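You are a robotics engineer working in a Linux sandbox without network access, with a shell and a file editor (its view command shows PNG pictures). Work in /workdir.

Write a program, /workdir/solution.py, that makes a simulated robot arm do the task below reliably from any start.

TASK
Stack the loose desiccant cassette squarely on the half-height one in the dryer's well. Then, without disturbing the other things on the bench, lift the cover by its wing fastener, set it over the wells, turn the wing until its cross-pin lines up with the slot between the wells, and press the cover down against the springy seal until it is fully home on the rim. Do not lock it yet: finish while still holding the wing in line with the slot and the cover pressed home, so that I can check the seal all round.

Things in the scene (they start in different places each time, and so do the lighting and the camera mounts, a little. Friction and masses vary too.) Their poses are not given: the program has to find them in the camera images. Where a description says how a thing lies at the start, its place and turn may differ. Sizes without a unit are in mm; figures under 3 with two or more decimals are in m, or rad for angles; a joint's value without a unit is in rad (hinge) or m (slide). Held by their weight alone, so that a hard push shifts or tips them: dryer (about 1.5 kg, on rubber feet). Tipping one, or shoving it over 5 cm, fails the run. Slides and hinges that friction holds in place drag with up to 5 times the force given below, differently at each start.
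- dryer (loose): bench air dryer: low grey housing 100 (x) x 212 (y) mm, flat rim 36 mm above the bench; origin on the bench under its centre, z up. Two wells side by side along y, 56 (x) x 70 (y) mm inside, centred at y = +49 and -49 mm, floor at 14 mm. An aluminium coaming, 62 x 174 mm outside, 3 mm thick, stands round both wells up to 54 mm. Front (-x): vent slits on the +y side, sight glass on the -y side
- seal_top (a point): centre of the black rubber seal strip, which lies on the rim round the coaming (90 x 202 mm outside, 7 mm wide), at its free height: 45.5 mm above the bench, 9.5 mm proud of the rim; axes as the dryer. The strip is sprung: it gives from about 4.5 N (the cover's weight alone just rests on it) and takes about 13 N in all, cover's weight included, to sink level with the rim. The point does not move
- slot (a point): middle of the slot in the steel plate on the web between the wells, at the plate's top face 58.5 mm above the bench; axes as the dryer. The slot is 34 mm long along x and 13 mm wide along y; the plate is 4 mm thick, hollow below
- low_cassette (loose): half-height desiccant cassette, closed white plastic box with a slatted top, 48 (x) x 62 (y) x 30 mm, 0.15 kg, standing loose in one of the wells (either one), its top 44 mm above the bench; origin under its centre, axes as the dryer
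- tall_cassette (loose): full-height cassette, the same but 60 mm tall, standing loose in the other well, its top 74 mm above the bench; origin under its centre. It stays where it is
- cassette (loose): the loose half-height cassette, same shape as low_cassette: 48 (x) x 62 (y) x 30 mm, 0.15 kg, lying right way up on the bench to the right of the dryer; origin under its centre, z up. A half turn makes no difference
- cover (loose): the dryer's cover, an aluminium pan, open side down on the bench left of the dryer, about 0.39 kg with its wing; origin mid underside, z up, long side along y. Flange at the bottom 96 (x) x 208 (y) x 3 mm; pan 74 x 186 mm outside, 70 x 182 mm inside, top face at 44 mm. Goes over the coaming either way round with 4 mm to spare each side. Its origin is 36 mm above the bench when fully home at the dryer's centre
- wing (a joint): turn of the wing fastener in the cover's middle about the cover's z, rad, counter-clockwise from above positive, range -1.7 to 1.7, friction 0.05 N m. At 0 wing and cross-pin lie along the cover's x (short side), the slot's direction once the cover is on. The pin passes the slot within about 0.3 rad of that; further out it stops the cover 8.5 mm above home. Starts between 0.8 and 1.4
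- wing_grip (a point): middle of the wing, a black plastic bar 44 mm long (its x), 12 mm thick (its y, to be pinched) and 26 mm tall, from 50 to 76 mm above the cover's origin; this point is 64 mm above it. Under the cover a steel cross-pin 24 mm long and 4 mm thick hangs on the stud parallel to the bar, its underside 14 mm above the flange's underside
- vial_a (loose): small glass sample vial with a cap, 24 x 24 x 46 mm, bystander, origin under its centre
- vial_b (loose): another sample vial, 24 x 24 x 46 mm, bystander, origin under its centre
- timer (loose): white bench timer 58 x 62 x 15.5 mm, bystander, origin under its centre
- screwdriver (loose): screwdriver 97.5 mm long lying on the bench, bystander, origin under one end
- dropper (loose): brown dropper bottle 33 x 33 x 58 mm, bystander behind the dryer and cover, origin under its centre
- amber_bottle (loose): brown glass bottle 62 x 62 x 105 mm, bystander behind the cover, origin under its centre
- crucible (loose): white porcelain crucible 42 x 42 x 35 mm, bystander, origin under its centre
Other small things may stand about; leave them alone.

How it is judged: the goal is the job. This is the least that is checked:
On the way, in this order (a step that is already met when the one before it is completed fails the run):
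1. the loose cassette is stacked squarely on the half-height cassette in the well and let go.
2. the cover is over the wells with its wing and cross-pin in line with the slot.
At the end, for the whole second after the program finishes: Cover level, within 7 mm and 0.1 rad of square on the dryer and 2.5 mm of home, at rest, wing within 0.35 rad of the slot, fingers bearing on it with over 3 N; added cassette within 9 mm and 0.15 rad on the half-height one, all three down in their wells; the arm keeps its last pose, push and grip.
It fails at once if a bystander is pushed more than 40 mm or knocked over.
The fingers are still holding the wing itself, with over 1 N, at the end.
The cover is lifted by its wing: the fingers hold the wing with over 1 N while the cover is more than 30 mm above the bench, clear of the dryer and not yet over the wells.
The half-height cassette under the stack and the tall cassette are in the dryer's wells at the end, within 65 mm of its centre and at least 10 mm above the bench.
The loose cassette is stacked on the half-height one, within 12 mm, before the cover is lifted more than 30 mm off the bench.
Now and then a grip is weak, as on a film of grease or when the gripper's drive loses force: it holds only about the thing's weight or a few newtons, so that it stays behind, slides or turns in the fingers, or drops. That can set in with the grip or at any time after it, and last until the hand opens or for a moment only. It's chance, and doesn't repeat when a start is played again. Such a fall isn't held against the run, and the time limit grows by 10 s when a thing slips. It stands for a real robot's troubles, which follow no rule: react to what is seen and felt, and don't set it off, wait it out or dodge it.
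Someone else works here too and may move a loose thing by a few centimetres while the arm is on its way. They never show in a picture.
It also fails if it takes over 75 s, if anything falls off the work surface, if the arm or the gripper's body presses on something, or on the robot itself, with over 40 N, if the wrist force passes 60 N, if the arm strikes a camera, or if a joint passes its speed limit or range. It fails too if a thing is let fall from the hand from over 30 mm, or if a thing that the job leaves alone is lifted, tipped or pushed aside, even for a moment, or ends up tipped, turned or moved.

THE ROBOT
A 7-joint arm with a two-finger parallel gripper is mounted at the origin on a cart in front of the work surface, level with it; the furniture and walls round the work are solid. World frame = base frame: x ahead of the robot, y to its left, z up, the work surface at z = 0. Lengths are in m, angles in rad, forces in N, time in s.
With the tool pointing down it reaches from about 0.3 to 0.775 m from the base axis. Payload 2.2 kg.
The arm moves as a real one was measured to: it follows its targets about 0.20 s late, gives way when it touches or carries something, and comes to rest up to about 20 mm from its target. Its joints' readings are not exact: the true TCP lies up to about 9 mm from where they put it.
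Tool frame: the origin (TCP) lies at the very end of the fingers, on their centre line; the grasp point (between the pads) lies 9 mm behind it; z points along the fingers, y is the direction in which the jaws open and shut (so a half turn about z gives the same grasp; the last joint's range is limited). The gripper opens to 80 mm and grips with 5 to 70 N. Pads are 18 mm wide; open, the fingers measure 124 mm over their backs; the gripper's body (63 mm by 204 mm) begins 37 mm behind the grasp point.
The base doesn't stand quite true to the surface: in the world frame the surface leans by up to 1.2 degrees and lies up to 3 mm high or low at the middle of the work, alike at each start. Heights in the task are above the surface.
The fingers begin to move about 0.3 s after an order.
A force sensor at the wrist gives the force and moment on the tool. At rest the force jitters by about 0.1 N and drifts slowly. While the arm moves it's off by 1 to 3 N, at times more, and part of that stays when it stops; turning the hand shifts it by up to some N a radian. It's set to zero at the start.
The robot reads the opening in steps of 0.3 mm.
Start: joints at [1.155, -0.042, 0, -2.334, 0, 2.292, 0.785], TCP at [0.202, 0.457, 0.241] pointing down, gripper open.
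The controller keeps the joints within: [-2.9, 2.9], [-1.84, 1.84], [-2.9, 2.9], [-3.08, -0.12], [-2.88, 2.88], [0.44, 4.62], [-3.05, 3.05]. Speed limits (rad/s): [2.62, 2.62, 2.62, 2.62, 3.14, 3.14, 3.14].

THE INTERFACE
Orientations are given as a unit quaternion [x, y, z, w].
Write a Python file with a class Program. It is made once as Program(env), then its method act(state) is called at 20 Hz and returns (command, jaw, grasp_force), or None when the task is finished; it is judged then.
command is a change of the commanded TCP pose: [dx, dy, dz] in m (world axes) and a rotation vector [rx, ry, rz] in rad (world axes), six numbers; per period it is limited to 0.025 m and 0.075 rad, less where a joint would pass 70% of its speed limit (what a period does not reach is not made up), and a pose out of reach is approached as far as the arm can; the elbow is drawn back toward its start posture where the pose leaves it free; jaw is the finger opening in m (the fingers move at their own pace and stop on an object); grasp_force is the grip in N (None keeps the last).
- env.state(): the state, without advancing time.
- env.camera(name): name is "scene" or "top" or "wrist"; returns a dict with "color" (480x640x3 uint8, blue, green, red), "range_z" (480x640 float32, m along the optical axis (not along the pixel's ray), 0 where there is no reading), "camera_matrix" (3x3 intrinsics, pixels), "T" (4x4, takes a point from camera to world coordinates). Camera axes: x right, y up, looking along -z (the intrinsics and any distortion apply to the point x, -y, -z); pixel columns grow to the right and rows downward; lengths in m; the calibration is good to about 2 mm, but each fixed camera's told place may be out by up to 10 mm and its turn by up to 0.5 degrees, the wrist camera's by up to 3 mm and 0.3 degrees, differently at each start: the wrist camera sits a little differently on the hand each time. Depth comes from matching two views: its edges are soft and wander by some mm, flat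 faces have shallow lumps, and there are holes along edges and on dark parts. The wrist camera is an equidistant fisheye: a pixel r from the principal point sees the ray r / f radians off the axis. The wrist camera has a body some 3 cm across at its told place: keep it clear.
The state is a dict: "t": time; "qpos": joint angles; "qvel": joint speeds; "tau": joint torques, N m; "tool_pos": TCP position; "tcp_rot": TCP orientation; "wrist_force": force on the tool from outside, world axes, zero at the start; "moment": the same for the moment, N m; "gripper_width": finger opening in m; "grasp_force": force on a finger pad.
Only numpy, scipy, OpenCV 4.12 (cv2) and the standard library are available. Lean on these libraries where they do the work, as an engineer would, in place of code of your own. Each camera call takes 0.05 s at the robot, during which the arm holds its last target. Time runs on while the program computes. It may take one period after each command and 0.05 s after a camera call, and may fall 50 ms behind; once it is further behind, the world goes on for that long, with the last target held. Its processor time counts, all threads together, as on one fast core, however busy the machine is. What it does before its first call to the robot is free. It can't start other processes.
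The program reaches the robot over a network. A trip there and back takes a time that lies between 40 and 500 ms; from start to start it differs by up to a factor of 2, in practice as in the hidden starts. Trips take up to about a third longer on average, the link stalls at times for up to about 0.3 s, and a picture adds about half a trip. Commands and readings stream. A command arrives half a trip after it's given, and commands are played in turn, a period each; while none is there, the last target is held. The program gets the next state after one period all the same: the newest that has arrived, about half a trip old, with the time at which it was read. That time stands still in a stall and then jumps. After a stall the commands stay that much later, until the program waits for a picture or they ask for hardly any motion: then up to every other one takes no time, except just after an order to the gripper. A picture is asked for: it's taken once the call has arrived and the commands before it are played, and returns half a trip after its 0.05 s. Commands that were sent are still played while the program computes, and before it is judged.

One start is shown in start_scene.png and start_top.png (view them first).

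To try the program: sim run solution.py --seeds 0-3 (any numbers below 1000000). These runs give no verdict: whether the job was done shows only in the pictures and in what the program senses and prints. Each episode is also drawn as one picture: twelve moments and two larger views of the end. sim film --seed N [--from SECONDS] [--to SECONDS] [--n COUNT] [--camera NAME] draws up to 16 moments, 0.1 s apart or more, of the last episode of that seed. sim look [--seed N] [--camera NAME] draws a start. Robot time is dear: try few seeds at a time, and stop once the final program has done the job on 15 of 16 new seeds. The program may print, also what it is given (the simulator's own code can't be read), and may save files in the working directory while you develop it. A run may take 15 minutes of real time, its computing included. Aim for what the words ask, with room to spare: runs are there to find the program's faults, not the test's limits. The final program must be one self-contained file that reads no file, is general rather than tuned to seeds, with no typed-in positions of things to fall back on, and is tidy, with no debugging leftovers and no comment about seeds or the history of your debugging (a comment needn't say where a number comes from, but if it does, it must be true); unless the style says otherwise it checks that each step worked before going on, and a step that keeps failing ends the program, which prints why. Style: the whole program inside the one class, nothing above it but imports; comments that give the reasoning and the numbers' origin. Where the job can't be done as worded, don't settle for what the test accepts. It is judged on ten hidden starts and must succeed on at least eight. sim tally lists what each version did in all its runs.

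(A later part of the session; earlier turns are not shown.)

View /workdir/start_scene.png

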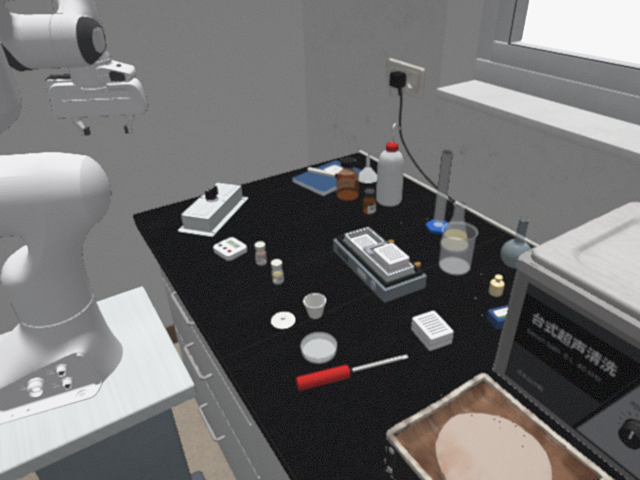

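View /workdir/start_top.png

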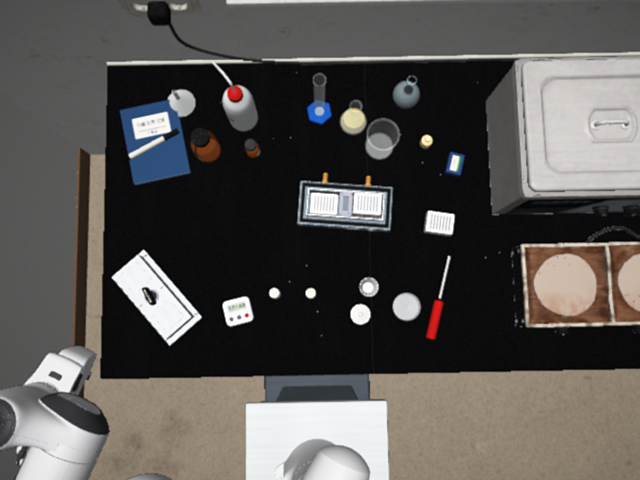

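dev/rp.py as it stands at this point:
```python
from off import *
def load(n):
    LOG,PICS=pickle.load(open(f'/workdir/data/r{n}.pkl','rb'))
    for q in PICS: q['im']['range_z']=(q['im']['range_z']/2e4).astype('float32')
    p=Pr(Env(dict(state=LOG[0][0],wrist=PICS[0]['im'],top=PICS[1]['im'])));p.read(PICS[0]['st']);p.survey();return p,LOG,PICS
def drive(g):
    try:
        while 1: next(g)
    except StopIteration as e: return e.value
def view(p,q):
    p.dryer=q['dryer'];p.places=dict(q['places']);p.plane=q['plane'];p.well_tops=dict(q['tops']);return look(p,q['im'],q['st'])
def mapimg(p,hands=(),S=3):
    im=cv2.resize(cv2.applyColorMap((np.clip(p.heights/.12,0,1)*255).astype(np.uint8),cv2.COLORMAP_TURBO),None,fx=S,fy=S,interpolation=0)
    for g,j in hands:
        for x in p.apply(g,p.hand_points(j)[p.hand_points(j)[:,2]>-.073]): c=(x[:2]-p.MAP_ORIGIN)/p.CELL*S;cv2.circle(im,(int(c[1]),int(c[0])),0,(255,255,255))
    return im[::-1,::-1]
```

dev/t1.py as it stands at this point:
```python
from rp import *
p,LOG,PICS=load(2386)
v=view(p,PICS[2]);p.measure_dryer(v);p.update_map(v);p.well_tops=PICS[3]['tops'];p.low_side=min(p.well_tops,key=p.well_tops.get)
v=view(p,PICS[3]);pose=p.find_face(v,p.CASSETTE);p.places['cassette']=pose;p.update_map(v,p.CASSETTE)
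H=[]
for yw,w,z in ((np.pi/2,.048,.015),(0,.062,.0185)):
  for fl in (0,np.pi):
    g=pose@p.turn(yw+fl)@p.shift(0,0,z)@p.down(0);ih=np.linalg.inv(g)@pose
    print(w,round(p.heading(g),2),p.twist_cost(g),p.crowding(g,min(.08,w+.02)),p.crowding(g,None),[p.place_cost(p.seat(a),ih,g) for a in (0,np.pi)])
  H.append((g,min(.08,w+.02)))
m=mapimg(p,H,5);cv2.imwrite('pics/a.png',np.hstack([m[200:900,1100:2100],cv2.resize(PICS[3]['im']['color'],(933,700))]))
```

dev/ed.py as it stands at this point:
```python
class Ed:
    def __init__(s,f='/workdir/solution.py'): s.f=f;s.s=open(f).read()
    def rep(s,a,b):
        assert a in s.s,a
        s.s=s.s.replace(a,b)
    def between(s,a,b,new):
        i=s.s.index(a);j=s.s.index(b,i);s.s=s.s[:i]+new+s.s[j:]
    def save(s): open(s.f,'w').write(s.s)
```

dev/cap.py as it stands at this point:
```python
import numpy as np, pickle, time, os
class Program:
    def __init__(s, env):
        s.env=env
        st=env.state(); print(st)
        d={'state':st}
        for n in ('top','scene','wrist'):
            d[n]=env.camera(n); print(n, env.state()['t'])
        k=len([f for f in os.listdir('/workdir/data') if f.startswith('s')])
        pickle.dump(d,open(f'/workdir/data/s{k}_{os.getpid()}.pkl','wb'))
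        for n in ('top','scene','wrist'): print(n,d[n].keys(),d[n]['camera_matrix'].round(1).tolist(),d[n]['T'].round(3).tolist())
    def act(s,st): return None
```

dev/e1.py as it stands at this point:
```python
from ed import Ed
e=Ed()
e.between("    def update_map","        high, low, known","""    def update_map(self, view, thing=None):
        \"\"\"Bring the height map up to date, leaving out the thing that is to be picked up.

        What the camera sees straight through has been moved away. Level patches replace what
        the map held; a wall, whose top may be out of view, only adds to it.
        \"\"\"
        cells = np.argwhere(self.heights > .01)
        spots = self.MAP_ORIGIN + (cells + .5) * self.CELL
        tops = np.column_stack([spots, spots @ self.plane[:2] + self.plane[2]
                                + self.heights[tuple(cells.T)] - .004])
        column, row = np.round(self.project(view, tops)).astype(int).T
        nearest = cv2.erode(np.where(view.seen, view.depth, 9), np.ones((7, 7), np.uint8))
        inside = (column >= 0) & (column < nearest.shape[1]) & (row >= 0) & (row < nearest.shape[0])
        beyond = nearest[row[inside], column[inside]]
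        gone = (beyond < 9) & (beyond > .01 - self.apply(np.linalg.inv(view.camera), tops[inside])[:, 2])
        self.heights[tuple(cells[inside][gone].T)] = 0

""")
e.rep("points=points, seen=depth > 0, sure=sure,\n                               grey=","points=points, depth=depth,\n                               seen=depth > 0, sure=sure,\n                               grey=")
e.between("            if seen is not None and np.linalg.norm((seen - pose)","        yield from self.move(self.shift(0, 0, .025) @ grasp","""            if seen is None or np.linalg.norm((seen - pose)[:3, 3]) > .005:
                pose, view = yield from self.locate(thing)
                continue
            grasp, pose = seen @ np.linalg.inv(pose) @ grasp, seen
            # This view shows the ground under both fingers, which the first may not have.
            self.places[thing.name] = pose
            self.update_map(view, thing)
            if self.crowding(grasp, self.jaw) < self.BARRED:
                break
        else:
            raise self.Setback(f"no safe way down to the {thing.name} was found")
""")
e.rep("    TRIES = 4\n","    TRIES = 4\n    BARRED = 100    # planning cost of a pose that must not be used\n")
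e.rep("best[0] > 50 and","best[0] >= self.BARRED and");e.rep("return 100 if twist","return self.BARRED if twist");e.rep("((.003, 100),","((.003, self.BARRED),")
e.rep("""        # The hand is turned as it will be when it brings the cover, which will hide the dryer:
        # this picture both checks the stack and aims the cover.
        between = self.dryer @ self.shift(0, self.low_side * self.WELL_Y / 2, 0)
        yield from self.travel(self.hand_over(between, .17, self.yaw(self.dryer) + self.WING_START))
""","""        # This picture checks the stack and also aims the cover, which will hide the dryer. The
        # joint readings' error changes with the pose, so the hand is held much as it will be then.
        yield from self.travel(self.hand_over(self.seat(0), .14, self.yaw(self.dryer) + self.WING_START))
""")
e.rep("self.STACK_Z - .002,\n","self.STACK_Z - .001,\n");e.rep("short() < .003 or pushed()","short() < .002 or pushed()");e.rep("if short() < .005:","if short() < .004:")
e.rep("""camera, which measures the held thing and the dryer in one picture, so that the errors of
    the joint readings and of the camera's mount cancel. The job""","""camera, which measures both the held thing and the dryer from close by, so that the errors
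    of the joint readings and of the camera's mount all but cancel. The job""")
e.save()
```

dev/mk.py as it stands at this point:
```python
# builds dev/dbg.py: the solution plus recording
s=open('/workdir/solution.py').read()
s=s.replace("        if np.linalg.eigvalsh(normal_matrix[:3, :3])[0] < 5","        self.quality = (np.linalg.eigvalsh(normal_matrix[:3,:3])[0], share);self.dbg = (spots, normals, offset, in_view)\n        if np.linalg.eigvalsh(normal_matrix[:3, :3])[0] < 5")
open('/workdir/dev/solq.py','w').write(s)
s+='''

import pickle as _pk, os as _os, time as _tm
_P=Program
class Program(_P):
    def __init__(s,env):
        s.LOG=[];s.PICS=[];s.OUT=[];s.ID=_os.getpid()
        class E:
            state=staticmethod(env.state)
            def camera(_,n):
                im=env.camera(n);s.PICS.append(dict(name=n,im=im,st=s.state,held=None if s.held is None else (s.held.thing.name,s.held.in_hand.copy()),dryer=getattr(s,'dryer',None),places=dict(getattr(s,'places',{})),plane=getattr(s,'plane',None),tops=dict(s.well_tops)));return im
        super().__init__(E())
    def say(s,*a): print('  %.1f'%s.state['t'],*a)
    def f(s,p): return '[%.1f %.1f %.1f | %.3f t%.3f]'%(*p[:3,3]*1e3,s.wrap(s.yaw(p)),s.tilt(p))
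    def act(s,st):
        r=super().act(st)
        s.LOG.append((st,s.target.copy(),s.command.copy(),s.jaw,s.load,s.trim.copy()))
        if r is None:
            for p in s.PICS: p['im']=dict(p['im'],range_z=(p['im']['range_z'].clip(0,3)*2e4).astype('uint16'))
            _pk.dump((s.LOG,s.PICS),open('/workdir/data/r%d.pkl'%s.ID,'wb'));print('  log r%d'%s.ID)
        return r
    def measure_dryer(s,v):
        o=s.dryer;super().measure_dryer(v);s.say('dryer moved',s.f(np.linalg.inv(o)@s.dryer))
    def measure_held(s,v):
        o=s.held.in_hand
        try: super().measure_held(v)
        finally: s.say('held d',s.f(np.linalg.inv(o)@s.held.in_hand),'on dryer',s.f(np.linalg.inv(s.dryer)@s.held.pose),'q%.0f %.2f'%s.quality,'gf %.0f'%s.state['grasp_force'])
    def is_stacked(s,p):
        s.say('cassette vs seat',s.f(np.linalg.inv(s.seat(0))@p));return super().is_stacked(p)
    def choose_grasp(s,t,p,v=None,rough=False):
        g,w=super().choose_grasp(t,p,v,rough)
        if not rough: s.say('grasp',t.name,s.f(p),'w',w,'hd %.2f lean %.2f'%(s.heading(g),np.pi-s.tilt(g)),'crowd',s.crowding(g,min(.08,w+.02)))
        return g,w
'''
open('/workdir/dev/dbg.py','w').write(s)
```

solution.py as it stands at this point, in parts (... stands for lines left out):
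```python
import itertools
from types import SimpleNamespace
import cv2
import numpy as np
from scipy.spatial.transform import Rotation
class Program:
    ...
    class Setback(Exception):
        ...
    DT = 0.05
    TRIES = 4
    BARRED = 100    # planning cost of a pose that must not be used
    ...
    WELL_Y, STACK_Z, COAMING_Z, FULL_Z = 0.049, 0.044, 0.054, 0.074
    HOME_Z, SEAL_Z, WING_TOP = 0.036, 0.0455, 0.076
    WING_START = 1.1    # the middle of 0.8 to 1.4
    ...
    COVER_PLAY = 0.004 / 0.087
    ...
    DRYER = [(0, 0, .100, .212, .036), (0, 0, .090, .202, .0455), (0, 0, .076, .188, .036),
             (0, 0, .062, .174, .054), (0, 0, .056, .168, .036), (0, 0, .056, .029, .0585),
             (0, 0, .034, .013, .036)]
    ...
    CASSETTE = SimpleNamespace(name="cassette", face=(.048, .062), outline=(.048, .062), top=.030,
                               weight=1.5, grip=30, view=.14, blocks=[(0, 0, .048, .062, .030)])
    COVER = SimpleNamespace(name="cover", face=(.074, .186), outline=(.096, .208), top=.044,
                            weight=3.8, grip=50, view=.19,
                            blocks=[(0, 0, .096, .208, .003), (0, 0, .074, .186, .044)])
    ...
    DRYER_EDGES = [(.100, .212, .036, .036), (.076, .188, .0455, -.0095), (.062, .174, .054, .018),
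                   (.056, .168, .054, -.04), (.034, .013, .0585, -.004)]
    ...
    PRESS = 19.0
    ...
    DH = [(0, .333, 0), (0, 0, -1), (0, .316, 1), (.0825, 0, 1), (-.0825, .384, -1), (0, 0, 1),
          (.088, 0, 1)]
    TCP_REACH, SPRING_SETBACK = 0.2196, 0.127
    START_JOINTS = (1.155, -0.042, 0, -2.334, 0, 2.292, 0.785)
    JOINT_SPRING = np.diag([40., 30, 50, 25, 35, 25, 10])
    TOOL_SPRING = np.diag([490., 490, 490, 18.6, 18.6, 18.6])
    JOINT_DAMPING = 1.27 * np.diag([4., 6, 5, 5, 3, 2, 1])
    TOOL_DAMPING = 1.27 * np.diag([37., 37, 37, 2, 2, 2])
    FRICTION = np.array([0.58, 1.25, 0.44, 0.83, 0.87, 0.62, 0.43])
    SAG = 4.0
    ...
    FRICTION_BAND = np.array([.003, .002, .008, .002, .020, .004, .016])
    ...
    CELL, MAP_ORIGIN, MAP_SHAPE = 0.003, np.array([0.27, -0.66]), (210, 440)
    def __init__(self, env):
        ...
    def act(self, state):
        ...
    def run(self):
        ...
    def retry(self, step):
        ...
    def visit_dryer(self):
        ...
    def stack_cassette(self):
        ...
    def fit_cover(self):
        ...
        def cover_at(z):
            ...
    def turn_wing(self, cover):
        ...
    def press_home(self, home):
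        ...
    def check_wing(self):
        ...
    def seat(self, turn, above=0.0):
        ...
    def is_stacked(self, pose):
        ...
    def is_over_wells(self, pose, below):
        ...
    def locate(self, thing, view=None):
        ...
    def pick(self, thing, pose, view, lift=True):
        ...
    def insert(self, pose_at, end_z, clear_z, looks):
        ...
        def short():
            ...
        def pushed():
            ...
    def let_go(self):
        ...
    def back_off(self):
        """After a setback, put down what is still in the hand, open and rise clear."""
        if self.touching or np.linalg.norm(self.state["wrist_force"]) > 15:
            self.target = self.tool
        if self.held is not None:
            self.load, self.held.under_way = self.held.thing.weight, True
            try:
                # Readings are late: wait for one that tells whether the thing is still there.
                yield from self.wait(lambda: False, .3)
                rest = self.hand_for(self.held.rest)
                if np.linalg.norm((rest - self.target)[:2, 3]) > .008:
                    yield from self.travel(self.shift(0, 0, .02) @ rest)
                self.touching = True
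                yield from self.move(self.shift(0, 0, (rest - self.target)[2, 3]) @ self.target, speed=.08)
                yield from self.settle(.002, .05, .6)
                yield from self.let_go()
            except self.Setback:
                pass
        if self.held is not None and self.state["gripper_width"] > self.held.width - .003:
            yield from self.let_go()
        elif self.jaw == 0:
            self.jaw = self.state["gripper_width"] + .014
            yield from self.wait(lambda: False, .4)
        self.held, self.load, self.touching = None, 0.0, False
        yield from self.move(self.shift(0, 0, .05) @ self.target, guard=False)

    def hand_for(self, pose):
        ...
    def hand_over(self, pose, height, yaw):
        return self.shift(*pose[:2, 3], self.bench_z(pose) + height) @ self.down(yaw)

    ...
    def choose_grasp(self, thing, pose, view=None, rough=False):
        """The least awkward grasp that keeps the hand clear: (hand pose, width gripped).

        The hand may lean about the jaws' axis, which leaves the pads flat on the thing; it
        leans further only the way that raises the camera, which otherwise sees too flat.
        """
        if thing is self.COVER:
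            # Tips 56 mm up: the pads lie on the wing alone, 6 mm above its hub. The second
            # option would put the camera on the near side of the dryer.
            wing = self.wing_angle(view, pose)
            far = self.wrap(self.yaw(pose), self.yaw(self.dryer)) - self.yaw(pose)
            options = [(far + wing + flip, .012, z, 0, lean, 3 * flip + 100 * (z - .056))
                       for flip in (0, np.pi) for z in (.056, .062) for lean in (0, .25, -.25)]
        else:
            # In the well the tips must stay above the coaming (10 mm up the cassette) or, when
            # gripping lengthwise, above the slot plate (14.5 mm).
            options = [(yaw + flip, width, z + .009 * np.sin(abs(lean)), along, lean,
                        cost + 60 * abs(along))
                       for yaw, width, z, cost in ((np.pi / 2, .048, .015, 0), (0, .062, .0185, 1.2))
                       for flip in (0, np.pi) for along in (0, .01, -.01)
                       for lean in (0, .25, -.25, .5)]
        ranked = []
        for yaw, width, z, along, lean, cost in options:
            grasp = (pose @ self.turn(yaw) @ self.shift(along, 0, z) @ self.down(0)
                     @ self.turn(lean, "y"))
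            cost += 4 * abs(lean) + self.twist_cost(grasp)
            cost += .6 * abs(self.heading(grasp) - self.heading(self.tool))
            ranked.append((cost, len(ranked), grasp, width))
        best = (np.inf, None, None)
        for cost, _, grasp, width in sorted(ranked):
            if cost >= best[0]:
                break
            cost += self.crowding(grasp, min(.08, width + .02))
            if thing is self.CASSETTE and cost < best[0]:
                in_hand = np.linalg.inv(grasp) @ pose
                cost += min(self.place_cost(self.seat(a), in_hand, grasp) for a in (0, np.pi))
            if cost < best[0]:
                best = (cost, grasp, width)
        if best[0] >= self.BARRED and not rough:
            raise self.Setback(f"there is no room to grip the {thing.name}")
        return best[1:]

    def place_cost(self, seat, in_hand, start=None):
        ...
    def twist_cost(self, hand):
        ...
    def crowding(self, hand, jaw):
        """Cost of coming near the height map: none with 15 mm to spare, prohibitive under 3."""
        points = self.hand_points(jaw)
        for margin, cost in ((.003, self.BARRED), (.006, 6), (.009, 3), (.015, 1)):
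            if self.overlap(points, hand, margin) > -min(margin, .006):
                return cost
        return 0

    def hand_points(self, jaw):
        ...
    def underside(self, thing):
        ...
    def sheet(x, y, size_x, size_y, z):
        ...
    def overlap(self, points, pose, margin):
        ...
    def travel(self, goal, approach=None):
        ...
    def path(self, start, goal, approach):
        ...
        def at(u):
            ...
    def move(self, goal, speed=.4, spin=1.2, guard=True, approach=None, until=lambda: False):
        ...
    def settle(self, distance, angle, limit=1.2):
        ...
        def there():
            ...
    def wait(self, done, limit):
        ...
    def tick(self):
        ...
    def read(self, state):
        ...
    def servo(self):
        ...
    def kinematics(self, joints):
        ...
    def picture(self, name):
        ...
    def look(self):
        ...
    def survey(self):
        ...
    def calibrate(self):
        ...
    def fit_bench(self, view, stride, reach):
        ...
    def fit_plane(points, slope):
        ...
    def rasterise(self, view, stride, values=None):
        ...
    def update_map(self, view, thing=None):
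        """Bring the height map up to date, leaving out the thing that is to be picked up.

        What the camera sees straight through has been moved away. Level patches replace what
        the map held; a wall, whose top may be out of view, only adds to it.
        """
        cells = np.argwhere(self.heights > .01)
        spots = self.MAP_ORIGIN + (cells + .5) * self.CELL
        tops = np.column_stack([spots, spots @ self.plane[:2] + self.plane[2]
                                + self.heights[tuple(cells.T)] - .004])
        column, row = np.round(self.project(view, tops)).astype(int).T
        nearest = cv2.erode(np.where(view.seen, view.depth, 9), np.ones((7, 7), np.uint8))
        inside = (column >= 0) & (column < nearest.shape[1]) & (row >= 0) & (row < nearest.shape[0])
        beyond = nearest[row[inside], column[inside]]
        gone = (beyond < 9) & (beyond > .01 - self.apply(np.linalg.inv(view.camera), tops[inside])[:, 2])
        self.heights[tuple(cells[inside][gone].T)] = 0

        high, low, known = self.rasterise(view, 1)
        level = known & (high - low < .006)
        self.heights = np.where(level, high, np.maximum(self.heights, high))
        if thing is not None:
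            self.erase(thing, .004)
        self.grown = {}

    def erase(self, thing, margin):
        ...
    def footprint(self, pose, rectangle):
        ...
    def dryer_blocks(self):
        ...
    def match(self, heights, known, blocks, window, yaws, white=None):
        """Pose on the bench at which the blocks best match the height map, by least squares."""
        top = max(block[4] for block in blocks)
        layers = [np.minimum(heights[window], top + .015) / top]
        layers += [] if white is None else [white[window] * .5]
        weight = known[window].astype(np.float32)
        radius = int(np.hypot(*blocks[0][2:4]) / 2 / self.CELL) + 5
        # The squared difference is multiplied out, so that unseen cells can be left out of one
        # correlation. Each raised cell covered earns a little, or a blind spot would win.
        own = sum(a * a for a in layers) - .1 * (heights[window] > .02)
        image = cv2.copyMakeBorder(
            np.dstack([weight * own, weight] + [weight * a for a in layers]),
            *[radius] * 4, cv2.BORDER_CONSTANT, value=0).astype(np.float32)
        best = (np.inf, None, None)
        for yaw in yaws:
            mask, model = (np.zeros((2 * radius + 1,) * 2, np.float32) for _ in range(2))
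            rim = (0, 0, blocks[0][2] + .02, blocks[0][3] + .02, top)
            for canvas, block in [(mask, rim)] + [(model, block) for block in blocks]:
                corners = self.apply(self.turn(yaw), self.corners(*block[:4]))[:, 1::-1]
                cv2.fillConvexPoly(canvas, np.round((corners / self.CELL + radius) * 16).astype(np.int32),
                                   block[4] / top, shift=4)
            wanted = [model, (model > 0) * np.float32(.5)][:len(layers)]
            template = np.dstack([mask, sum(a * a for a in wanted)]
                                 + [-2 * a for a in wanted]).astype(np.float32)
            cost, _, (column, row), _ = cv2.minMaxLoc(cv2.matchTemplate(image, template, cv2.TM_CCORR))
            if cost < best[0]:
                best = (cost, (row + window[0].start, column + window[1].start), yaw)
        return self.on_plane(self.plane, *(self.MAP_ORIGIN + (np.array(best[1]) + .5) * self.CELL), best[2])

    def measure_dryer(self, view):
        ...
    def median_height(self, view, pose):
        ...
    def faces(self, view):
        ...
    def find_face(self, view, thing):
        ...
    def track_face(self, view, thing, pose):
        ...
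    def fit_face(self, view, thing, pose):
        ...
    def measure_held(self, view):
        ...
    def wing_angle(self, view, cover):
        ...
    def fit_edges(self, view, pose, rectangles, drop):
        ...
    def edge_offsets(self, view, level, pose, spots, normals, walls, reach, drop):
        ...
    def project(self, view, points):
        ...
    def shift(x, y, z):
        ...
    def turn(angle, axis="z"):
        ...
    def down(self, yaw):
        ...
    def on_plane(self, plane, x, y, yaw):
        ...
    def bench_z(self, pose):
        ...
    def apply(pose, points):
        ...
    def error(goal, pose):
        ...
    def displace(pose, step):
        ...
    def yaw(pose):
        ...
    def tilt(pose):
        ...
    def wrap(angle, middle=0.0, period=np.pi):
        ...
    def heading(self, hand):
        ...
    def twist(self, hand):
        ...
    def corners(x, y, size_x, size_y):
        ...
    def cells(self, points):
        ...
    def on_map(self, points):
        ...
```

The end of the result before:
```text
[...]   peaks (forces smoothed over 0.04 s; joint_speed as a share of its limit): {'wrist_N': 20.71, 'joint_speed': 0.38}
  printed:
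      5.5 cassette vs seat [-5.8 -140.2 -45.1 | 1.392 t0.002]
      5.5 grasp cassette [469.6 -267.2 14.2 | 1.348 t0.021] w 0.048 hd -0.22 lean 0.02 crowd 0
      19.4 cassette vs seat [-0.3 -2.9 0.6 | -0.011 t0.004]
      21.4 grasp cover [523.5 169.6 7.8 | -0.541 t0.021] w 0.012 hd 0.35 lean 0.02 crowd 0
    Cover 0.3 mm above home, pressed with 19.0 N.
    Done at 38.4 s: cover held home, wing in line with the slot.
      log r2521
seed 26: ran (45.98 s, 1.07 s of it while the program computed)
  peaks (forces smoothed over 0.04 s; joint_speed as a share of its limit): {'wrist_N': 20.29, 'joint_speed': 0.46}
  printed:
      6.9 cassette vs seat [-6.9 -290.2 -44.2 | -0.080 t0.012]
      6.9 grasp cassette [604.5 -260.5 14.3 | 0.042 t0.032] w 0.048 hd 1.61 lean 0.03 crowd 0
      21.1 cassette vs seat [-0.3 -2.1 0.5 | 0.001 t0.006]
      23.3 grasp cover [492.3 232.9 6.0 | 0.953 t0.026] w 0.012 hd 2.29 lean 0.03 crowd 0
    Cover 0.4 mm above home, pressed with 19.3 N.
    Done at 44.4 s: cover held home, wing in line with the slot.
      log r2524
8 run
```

```bash
cd /workdir; cat > dev/t1.py <<'E'
from rp import *
p,LOG,PICS=load(2510)
v=view(p,PICS[2]);p.update_map(v);p.low_side=1
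for q in PICS[3:]:
    if q['held']: continue
    v=view(p,q);p.update_map(v)
    if q['st']['t']>23: break
pose=p.find_face(v,p.COVER);p.places['cover']=pose;p.update_map(v,p.COVER);w=p.wing_angle(v,pose);print(xyz(pose),w)
H=[]
for z in (.056,.062):
  for lean in (0,.25,-.25):
    g=pose@p.turn(w)@p.shift(0,0,z)@p.down(0)@p.turn(lean,'y')
    print(z,lean,round(p.heading(g),2),p.twist_cost(g),p.crowding(g,.032),[round(p.overlap(p.hand_points(.032),g,m)*1e3) for m in (0.003,.006)])
    if lean==0:H.append((g,.032))
m=mapimg(p,H[:1],5);cv2.imwrite('pics/a.png',np.hstack([m[100:800,200:1200],cv2.resize(q['im']['color'],(933,700))]))
E
python3 dev/t1.py
```

View /workdir/pics/a.png

```text
[600.8 245.3   5.8 283.6] 1.2098220819931742
0.056 0 1.49 0.047680822317847024 100 [11, 11]
0.056 0.25 1.5 0.09810497645006995 100 [10, 11]
0.056 -0.25 1.49 0.04737432261602557 100 [13, 15]
0.062 0 1.49 0.04764090555251625 100 [5, 5]
0.062 0.25 1.5 0.09806351279555789 100 [4, 5]
0.062 -0.25 1.49 0.047334405850694795 100 [7, 9]
```

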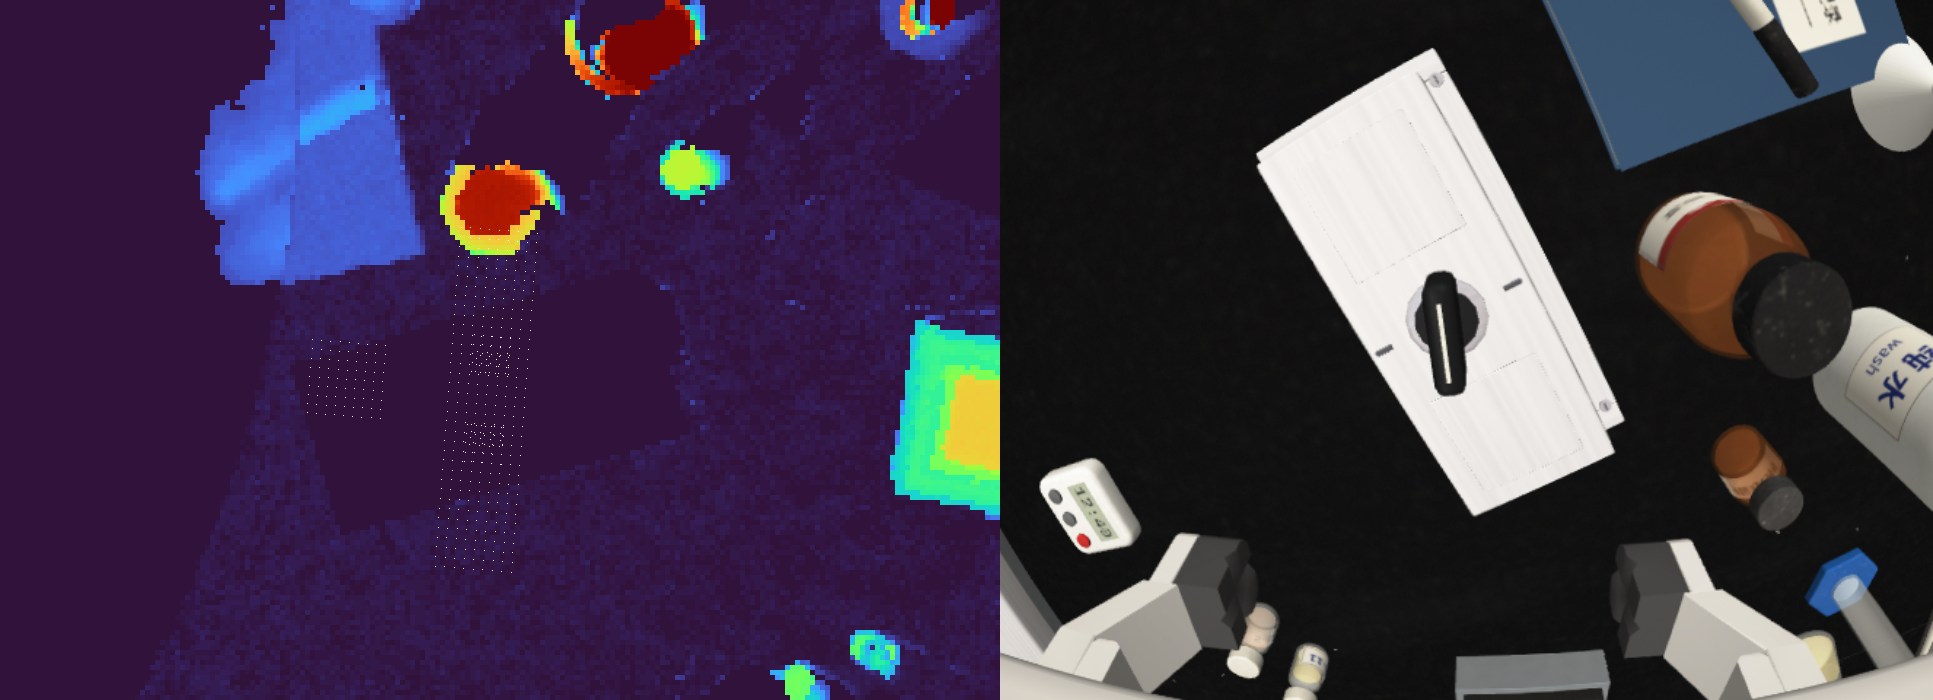

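```bash
cd /workdir; cat > dev/e1.py <<'E'
from ed import Ed
e=Ed()
e.rep("""        level = known & (high - low < .006)
""","""        # Where old and new heights roughly agree, the closer view is the better one.
        near = cv2.dilate(high, np.ones((5, 5), np.uint8))
        self.heights = np.where((near > .03) & (near > self.heights - .012),
                                np.minimum(self.heights, near), self.heights)
        level = known & (high - low < .006)
""")
e.between("            # Tips 56 mm up","        else:\n            # In the well","""            # With the tips 56 mm up, the whole pads lie on the wing, 6 mm above its hub; at 66 mm
            # the hand's body clears the 105 mm bottle. A flipped hand ends up with its camera on
            # the near side of the dryer, and has further to turn.
            wing = self.wing_angle(view, pose)
            far = self.wrap(self.yaw(pose), self.yaw(self.dryer)) - self.yaw(pose)
            options = [(far + wing + flip, .012, z, along, lean,
                        flip + 150 * (z - .056) + 150 * abs(along))
                       for flip in (0, np.pi) for z in (.056, .061, .066)
                       for along in (0, .008, -.008) for lean in (0, .25, -.25)]
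""")
e.rep("none with 15 mm to spare, prohibitive under 3.","none with 15 mm to spare, barred if it touches.")
e.rep("((.003, self.BARRED), ","((0, self.BARRED), (.003, 20), ")
e.save()
E
python3 dev/e1.py; python3 dev/mk.py; sed -i 's/(.056,.062)/(.056,.061,.066)/' dev/t1.py; python3 dev/t1.py;  sim run dev/dbg.py --seeds 23,27-33 | cut -c1-170 | grep -v -e "held d" -e "dryer moved" -e drawn
```

```text
[600.8 245.3   5.8 283.6] 1.2098220819931742
0.056 0 1.49 0.047680822317847024 100 [11, 11]
0.056 0.25 1.5 0.09810497645006995 100 [10, 11]
0.056 -0.25 1.49 0.04737432261602557 100 [13, 15]
0.061 0 1.49 0.0476475580574597 100 [6, 6]
0.061 0.25 1.5 0.09807042341405987 100 [5, 6]
0.061 -0.25 1.49 0.04734105835563824 100 [8, 10]
0.066 0 1.49 0.047614296690627375 100 [1, 1]
0.066 0.25 1.5 0.09803587028468487 20 [0, 1]
0.066 -0.25 1.49 0.04730779698880592 100 [3, 5]
seed 23: ran (43.27 s, 1.17 s of it while the program computed)
  peaks (forces smoothed over 0.04 s; joint_speed as a share of its limit): {'wrist_N': 22.46, 'joint_speed': 0.37}; upsets: ['cassette was moved 27 mm at 3.6 s']
  printed:
      5.8 cassette vs seat [-46.7 -110.3 -45.6 | -1.363 t0.009]
      5.8 grasp cassette [501.0 -258.4 12.9 | -1.537 t0.018] w 0.062 hd -1.54 lean 0.02 crowd 0
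      21.3 cassette vs seat [-0.3 -1.2 0.5 | 0.007 t0.006]
      23.7 grasp cover [600.8 245.3 5.8 | 0.283 t0.029] w 0.012 hd 1.48 lean 0.22 crowd 20
    Cover 0.3 mm above home, pressed with 20.3 N.
    Done at 41.8 s: cover held home, wing in line with the slot.
      log r2657
seed 27: ran (46.39 s, 1.22 s of it while the program computed)
  peaks (forces smoothed over 0.04 s; joint_speed as a share of its limit): {'wrist_N': 20.36, 'joint_speed': 0.4}; upsets: ['cassette was moved 32 mm at 4.0 s']
  printed:
      6.5 cassette vs seat [-137.5 -88.7 -45.2 | -0.800 t0.005]
      6.5 grasp cassette [468.4 -301.2 13.9 | -0.871 t0.024] w 0.048 hd 0.70 lean 0.02 crowd 0
      19.7 cassette vs seat [-0.3 -2.2 0.5 | -0.014 t0.005]
      22.9 grasp cover [574.8 367.8 3.9 | -0.142 t0.024] w 0.012 hd 1.21 lean 0.02 crowd 0
    Cover 0.4 mm above home, pressed with 19.3 N.
    Done at 44.9 s: cover held home, wing in line with the slot.
      log r2658
seed 28: ran (41.35 s, 1.06 s of it while the program computed)
  peaks (forces smoothed over 0.04 s; joint_speed as a share of its limit): {'wrist_N': 21.19, 'joint_speed': 0.37}
  printed:
      5.9 cassette vs seat [-76.1 -238.8 -45.9 | -0.091 t0.000]
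      5.9 grasp cassette [460.8 -314.4 14.1 | -0.305 t0.027] w 0.062 hd -0.30 lean 0.03 crowd 0
      18.8 cassette vs seat [-0.5 -1.8 0.5 | -0.015 t0.005]
      21.1 grasp cover [522.9 274.9 4.9 | -0.227 t0.021] w 0.012 hd 0.77 lean 0.02 crowd 0
    Cover 0.3 mm above home, pressed with 19.8 N.
    Done at 39.9 s: cover held home, wing in line with the slot.
      log r2661
seed 29: stopped at 8.24 s: the arm or the gripper's body pressed on something with over 40 N (gripper body/arm wrist3 on ultrasonic_cleaner_c20) (8.24 s, 0.86 s of it wh
  peaks (forces smoothed over 0.04 s; joint_speed as a share of its limit): {'wrist_N': 42.95, 'joint_speed': 0.27}
  printed:
seed 30: ran (45.43 s, 1.11 s of it while the program computed)
  peaks (forces smoothed over 0.04 s; joint_speed as a share of its limit): {'wrist_N': 21.29, 'joint_speed': 0.45}
  printed:
      6.7 cassette vs seat [-18.7 -243.6 -43.7 | -0.114 t0.009]
      6.7 grasp cassette [535.5 -302.1 14.1 | -0.051 t0.025] w 0.048 hd 1.52 lean 0.02 crowd 0
      19.9 cassette vs seat [-0.9 -2.5 0.6 | -0.010 t0.002]
      22.6 grasp cover [532.5 341.4 3.9 | 0.237 t0.019] w 0.012 hd 1.41 lean 0.02 crowd 0
    Cover 0.4 mm above home, pressed with 20.2 N.
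    Done at 43.9 s: cover held home, wing in line with the slot.
      log r2689
seed 31: ran (14.02 s, 0.77 s of it while the program computed)
  peaks (forces smoothed over 0.04 s; joint_speed as a share of its limit): {'wrist_N': 9.04, 'joint_speed': 0.5}; upsets: ['cassette was moved 18 mm at 5.6 s']
  printed:
      6.4 cassette vs seat [-178.7 -227.8 -46.8 | 1.216 t0.002]
      6.4 grasp cassette [402.8 -362.1 15.4 | 1.219 t0.028] w 0.062 hd 1.22 lean 0.03 crowd 0
    11.9 s, stack_cassette: the grip on the cassette is weak
    Stopped at 12.3 s: the cassette slipped from the fingers
      log r2697
seed 32: ran (45.53 s, 1.13 s of it while the program computed)
  peaks (forces smoothed over 0.04 s; joint_speed as a share of its limit): {'wrist_N': 20.24, 'joint_speed': 0.49}
  printed:
      7.2 cassette vs seat [-37.1 -369.0 -44.9 | -0.047 t0.010]
      7.2 grasp cassette [509.4 -350.1 16.0 | -0.122 t0.030] w 0.048 hd 1.45 lean 0.03 crowd 1
      21.7 cassette vs seat [0.4 -2.3 0.5 | -0.007 t0.007]
      23.9 grasp cover [610.7 187.3 7.3 | 0.767 t0.026] w 0.012 hd 2.09 lean 0.27 crowd 1
    Cover 0.4 mm above home, pressed with 19.4 N.
    Done at 44.0 s: cover held home, wing in line with the slot.
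      log r2700
seed 33: ran (47.51 s, 1.08 s of it while the program computed)
  peaks (forces smoothed over 0.04 s; joint_speed as a share of its limit): {'wrist_N': 20.0, 'joint_speed': 0.47}; upsets: ['cassette was moved 18 mm at 6.1 s']
  printed:
      7.1 cassette vs seat [-66.6 -197.5 -45.3 | 1.067 t0.002]
      7.1 grasp cassette [537.6 -318.9 14.9 | 0.961 t0.026] w 0.048 hd -0.60 lean 0.27 crowd 0
      23.8 cassette vs seat [1.0 -2.2 0.9 | 0.003 t0.004]
      26.2 grasp cover [384.0 220.3 5.5 | 0.796 t0.023] w 0.012 hd 1.64 lean 0.02 crowd 0
    Cover 0.4 mm above home, pressed with 19.4 N.
    Done at 46.0 s: cover held home, wing in line with the slot.
      log r2713
8 run
```

```bash
cd /workdir; sim film --seed 29 --from 5 --to 8.3 --n 8 --camera top; cp pics/part_*_29.png pics/b.png; cat >> dev/t1.py <<'E'
P=v.points[v.sure];h=P[:,2]-P[:,:2]@p.plane[:2]-p.plane[2];m=(np.hypot(P[:,0]-.72,P[:,1]-.25)<.05);print('bottle',np.percentile(h[m],[80,90,95,99,100])*1e3)
E
python3 dev/t1.py | tail -1; ls pics
```

View /workdir/pics/b.png

```text
picture: /workdir/pics/part_1_29.png
bottle [110.3 111.3 111.8 112.4 113.6]
a.png
b.png
c0.png
c1.png
d0.png
d1.png
film_10_0.png
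film_10_2.png
film_12_0.png
film_12_2.png
film_20_1.png
film_20_3.png
film_20_4.png
film_20_5.png
film_20_6.png
film_20_7.png
film_20_8.png
film_20_9.png
film_22_10.png
film_22_11.png
film_24_12.png
film_24_13.png
film_26_14.png
film_26_15.png
film_28_12.png
film_28_13.png
film_29_16.png
film_30_17.png
film_32_18.png
film_32_19.png
film_40_18.png
film_40_20.png
film_40_21.png
film_40_22.png
film_40_23.png
film_40_24.png
film_40_25.png
film_40_26.png
film_48_23.png
film_48_27.png
film_48_28.png
film_48_29.png
film_48_30.png
film_48_31.png
film_48_32.png
film_48_33.png
film_8_0.png
film_8_2.png
k0.png
k1.png
part_0_9.png
part_1_29.png
```

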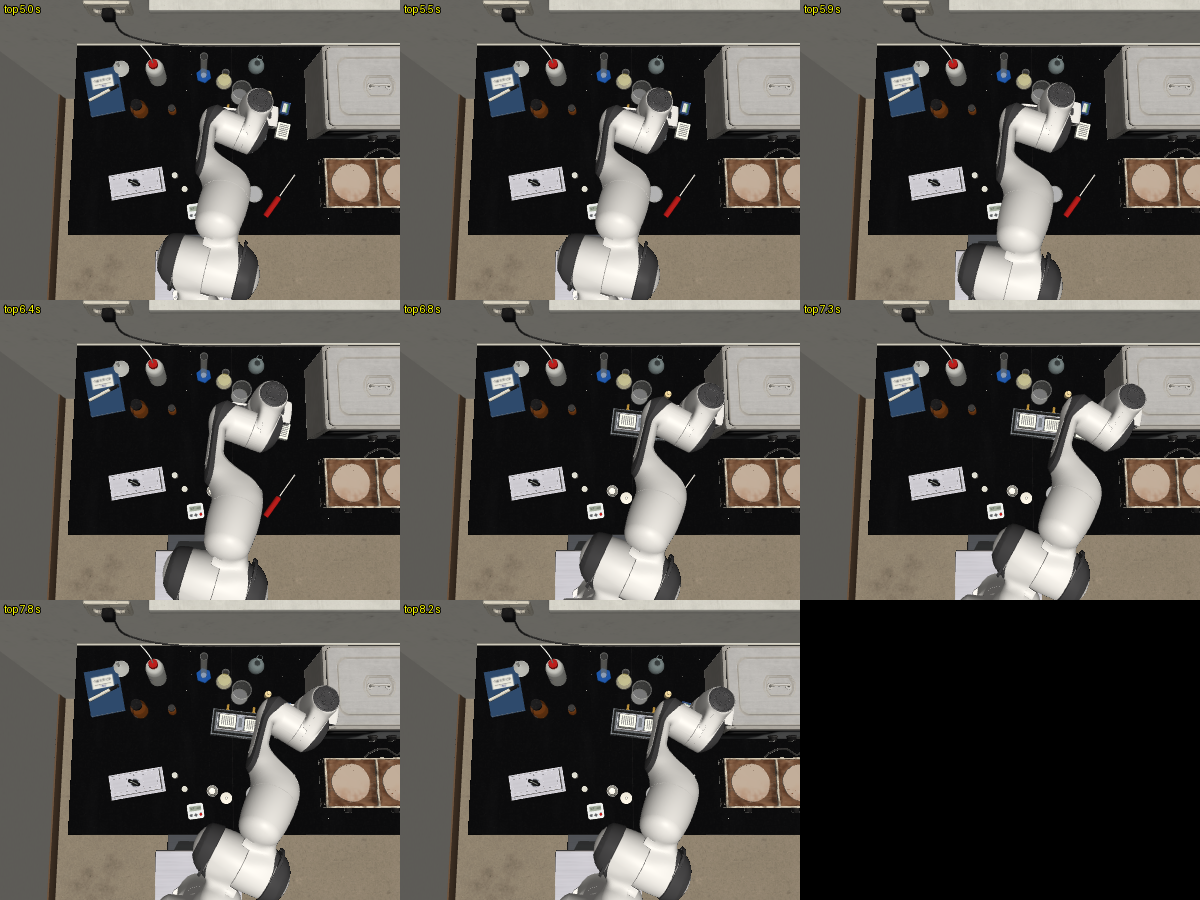

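```bash
cd /workdir; sed -i 's/print(st)//; s/; print(n, env.state()\[.t.\])//; /for n in (.top.,.scene.,.wrist.): print/d; s/for n in (.top.,.scene.,.wrist.):/for n in ("top","wrist"):/; s#data/s{k}_#data/c_#' dev/cap.py; sim run dev/cap.py --seeds 29,100-114 | grep -c ran
cat > dev/e1.py <<'E'
from ed import Ed
e=Ed()
e.between("        # Where old and new heights roughly","        level = known","")
e.rep("""above its hub; at 66 mm
            # the hand's body clears the 105 mm bottle. A flipped hand ends up with its camera on
            # the near side of the dryer, and has further to turn.""","""above its hub. Higher
            # grips are for when the hand's body has to pass over a bottle. A flipped hand ends
            # up with its camera on the near side of the dryer, and has further to turn.""")
e.rep("""        layers = [np.minimum(heights[window], top + .015) / top]
""","""        # Tall things are capped, so that one alongside does not outweigh the rest.
        layers = [np.minimum(heights[window] / top, 2.5)]
""")
e.rep("""        return self.shift(*pose[:2, 3], self.bench_z(pose) + height) @ self.down(yaw)
""","""        \"\"\"Pose to look from: at that height above the bench, or as much higher as is clear.\"\"\"
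        hand = self.shift(*pose[:2, 3], self.bench_z(pose) + height) @ self.down(yaw)
        return self.shift(0, 0, max(self.overlap(self.hand_points(.08), hand, .021) + .015, 0)) @ hand
""")
e.between("        if self.held is not None and self.state[\"gripper_width\"] > self.held.width - .003:","        yield from self.move(self.shift(0, 0, .05) @ self.target, guard","""        if self.held is not None and self.state["gripper_width"] > self.held.width - .003:
            yield from self.let_go()
        self.held, self.load = None, 0.0
        if self.jaw == 0:
            self.jaw = self.state["gripper_width"] + .014
            yield from self.wait(lambda: False, .4)
        self.touching = False
""")
e.save()
E
python3 dev/e1.py; python3 dev/mk.py
cat > dev/t8.py <<'E'
from rp import *
from multiprocessing import Pool
def one(f):
    if '/r' in f:
        LOG,PICS=pickle.load(open(f,'rb'));d=dict(state=LOG[0][0],wrist=PICS[0]['im'],top=PICS[1]['im'])
        for n in('wrist','top'): d[n]['range_z']=(d[n]['range_z']/2e4).astype('float32')
    else: d=pickle.load(open(f,'rb'))
    rec=[];real=cv2.minMaxLoc;m0=Pr.match
    def mm(a): rec[-1].append(a);return real(a)
    cv2.minMaxLoc=mm
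    p=Pr(Env(d));p.match=lambda *a:(rec.append([]),m0(p,*a))[1];p.survey();cv2.minMaxLoc=real;o=[]
    for r in rec:
        c=np.min(r,0);b,_,(x,y),_=real(c);c2=c.copy();cv2.circle(c2,(x,y),16,1e9,-1);b2,_,(x2,y2),_=real(c2);o.append('%.0f/%.0f@%d,%d'%(b,b2,(y2-y)*3,(x2-x)*3))
    img=d['top']['color'].copy();T=np.linalg.inv(d['top']['T']);K=d['top']['camera_matrix']
    for pose,sz in((p.dryer,(.1,.212)),(p.places['cover'],(.096,.208)),(p.places['cassette'],(.048,.062))):
        c=p.apply(T@pose,p.corners(0,0,*sz)+[0,0,.025]);cv2.polylines(img,[np.c_[K[0,2]-K[0,0]*c[:,0]/c[:,2],K[1,2]+K[1,1]*c[:,1]/c[:,2]].astype(np.int32)],True,(0,0,255),2)
    return f,o,img[100:380,80:560],p.places['cassette'][:2,3]
if __name__=='__main__':
    with Pool(4) as P: R=P.map(one,sorted(glob.glob('data/c_*'))+sorted(glob.glob('data/r*'))[14:])
    for f,o,_,c in R: print(f,*o,c*1e3)
    cv2.imwrite('pics/a.png',np.vstack([np.hstack([r[2] for r in R[i:i+4]]) for i in range(0,16,4)]))
E
OMP_NUM_THREADS=1 python3 dev/t8.py
```

View /workdir/pics/a.png

```text
16
data/c_2839.pkl -65/190@-252,738 30/225@-135,-285 58/86@450,300 [ 448.5 -382.5]
data/c_2840.pkl -87/176@-228,387 23/246@504,-384 55/93@300,165 [ 598.5 -319.5]
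data/c_2841.pkl -113/176@-183,354 28/92@180,-342 20/91@408,192 [ 490.5 -262.5]
data/c_2846.pkl -97/189@354,-702 -13/235@417,-255 38/85@-318,315 [ 589.5 -274.5]
data/c_2871.pkl -103/131@-198,402 -4/139@192,-390 24/91@-240,-327 [ 511.5 -331.5]
data/c_2874.pkl -89/127@-189,261 34/120@183,-246 34/93@-180,264 [ 451.5 -262.5]
data/c_2877.pkl -105/129@-78,354 25/245@363,-354 33/93@438,201 [ 460.5 -334.5]
data/c_2880.pkl -108/177@-66,288 1/134@60,-276 38/97@-237,246 [ 508.5 -283.5]
data/c_2903.pkl -114/171@-78,270 -10/248@78,-261 69/91@-69,303 [ 448.5 -352.5]
data/c_2906.pkl -83/189@327,-648 15/217@-6,-204 30/85@-255,312 [ 526.5 -325.5]
data/c_2909.pkl -126/190@-267,732 -29/139@30,-261 32/80@-213,-282 [ 484.5 -376.5]
data/c_2912.pkl -98/171@-72,366 18/104@66,-351 19/94@420,258 [ 478.5 -343.5]
data/c_2935.pkl -114/189@417,-603 90/137@-57,-330 33/92@453,219 [ 445.5 -277.5]
data/c_2938.pkl -59/189@348,-615 13/142@9,-348 28/91@-240,-360 [ 511.5 -298.5]
data/c_2941.pkl -80/147@-96,303 34/243@-255,-294 34/87@-255,228 [ 526.5 -283.5]
data/c_2944.pkl -110/176@-30,459 17/81@33,-441 36/93@558,207 [ 340.5 -328.5]
data/r2085.pkl -112/171@-105,339 -15/228@99,-333 30/85@-222,264 [ 493.5 -313.5]
data/r2215.pkl -125/168@21,315 23/134@-21,-303 35/91@-276,201 [ 547.5 -292.5]
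data/r2217.pkl -91/189@315,-609 10/114@78,-312 37/87@-246,312 [ 517.5 -364.5]
data/r2250.pkl -110/124@-9,300 3/226@3,-279 53/93@-195,69 [ 466.5 -334.5]
data/r2251.pkl -112/171@-105,339 -15/228@99,-333 30/85@-222,264 [ 493.5 -313.5]
data/r2344.pkl -119/190@-207,810 11/211@108,-399 46/86@-201,177 [ 472.5 -331.5]
data/r2367.pkl -107/189@378,-657 25/95@-9,-240 23/95@-189,342 [ 460.5 -346.5]
data/r2386.pkl -102/188@21,345 13/95@-24,-336 43/87@405,165 [ 493.5 -256.5]
data/r2387.pkl -116/127@30,279 -3/112@-30,-258 25/91@-309,327 [ 580.5 -313.5]
data/r2478.pkl -102/188@21,345 13/95@-24,-336 43/87@405,165 [ 493.5 -256.5]
data/r2479.pkl -116/131@21,255 -3/108@-21,-240 35/92@-90,288 [ 361.5 -397.5]
data/r2480.pkl -91/190@-324,720 3/146@84,-354 63/91@-201,-345 [ 472.5 -313.5]
data/r2482.pkl -88/190@-366,660 -5/126@111,-201 26/96@-243,312 [ 514.5 -316.5]
data/r2510.pkl -93/123@27,360 11/183@-33,-348 34/84@-204,159 [ 475.5 -277.5]
data/r2513.pkl -80/189@282,-660 -2/220@90,-261 46/92@-162,327 [ 433.5 -328.5]
data/r2521.pkl -100/174@39,249 -14/197@-237,-246 57/93@441,183 [ 457.5 -265.5]
data/r2524.pkl -111/189@327,-642 21/159@90,-246 35/88@-318,231 [ 589.5 -250.5]
data/r2657.pkl -93/123@27,360 11/183@-33,-348 34/84@-204,159 [ 475.5 -277.5]
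data/r2658.pkl -98/168@-42,537 5/233@36,-531 45/95@-225,138 [ 496.5 -316.5]
data/r2661.pkl -114/166@-75,324 3/224@-243,-318 37/82@-183,267 [ 454.5 -304.5]
data/r2689.pkl -85/190@-258,771 44/102@15,-441 19/92@372,192 [ 526.5 -307.5]
data/r2697.pkl -114/190@-315,738 36/242@345,-411 43/91@-138,291 [ 409.5 -373.5]
data/r2700.pkl -107/150@36,222 16/121@-42,-210 40/93@390,315 [ 508.5 -331.5]
data/r2713.pkl -113/189@273,-576 17/244@-108,-300 34/95@387,234 [ 511.5 -319.5]
```

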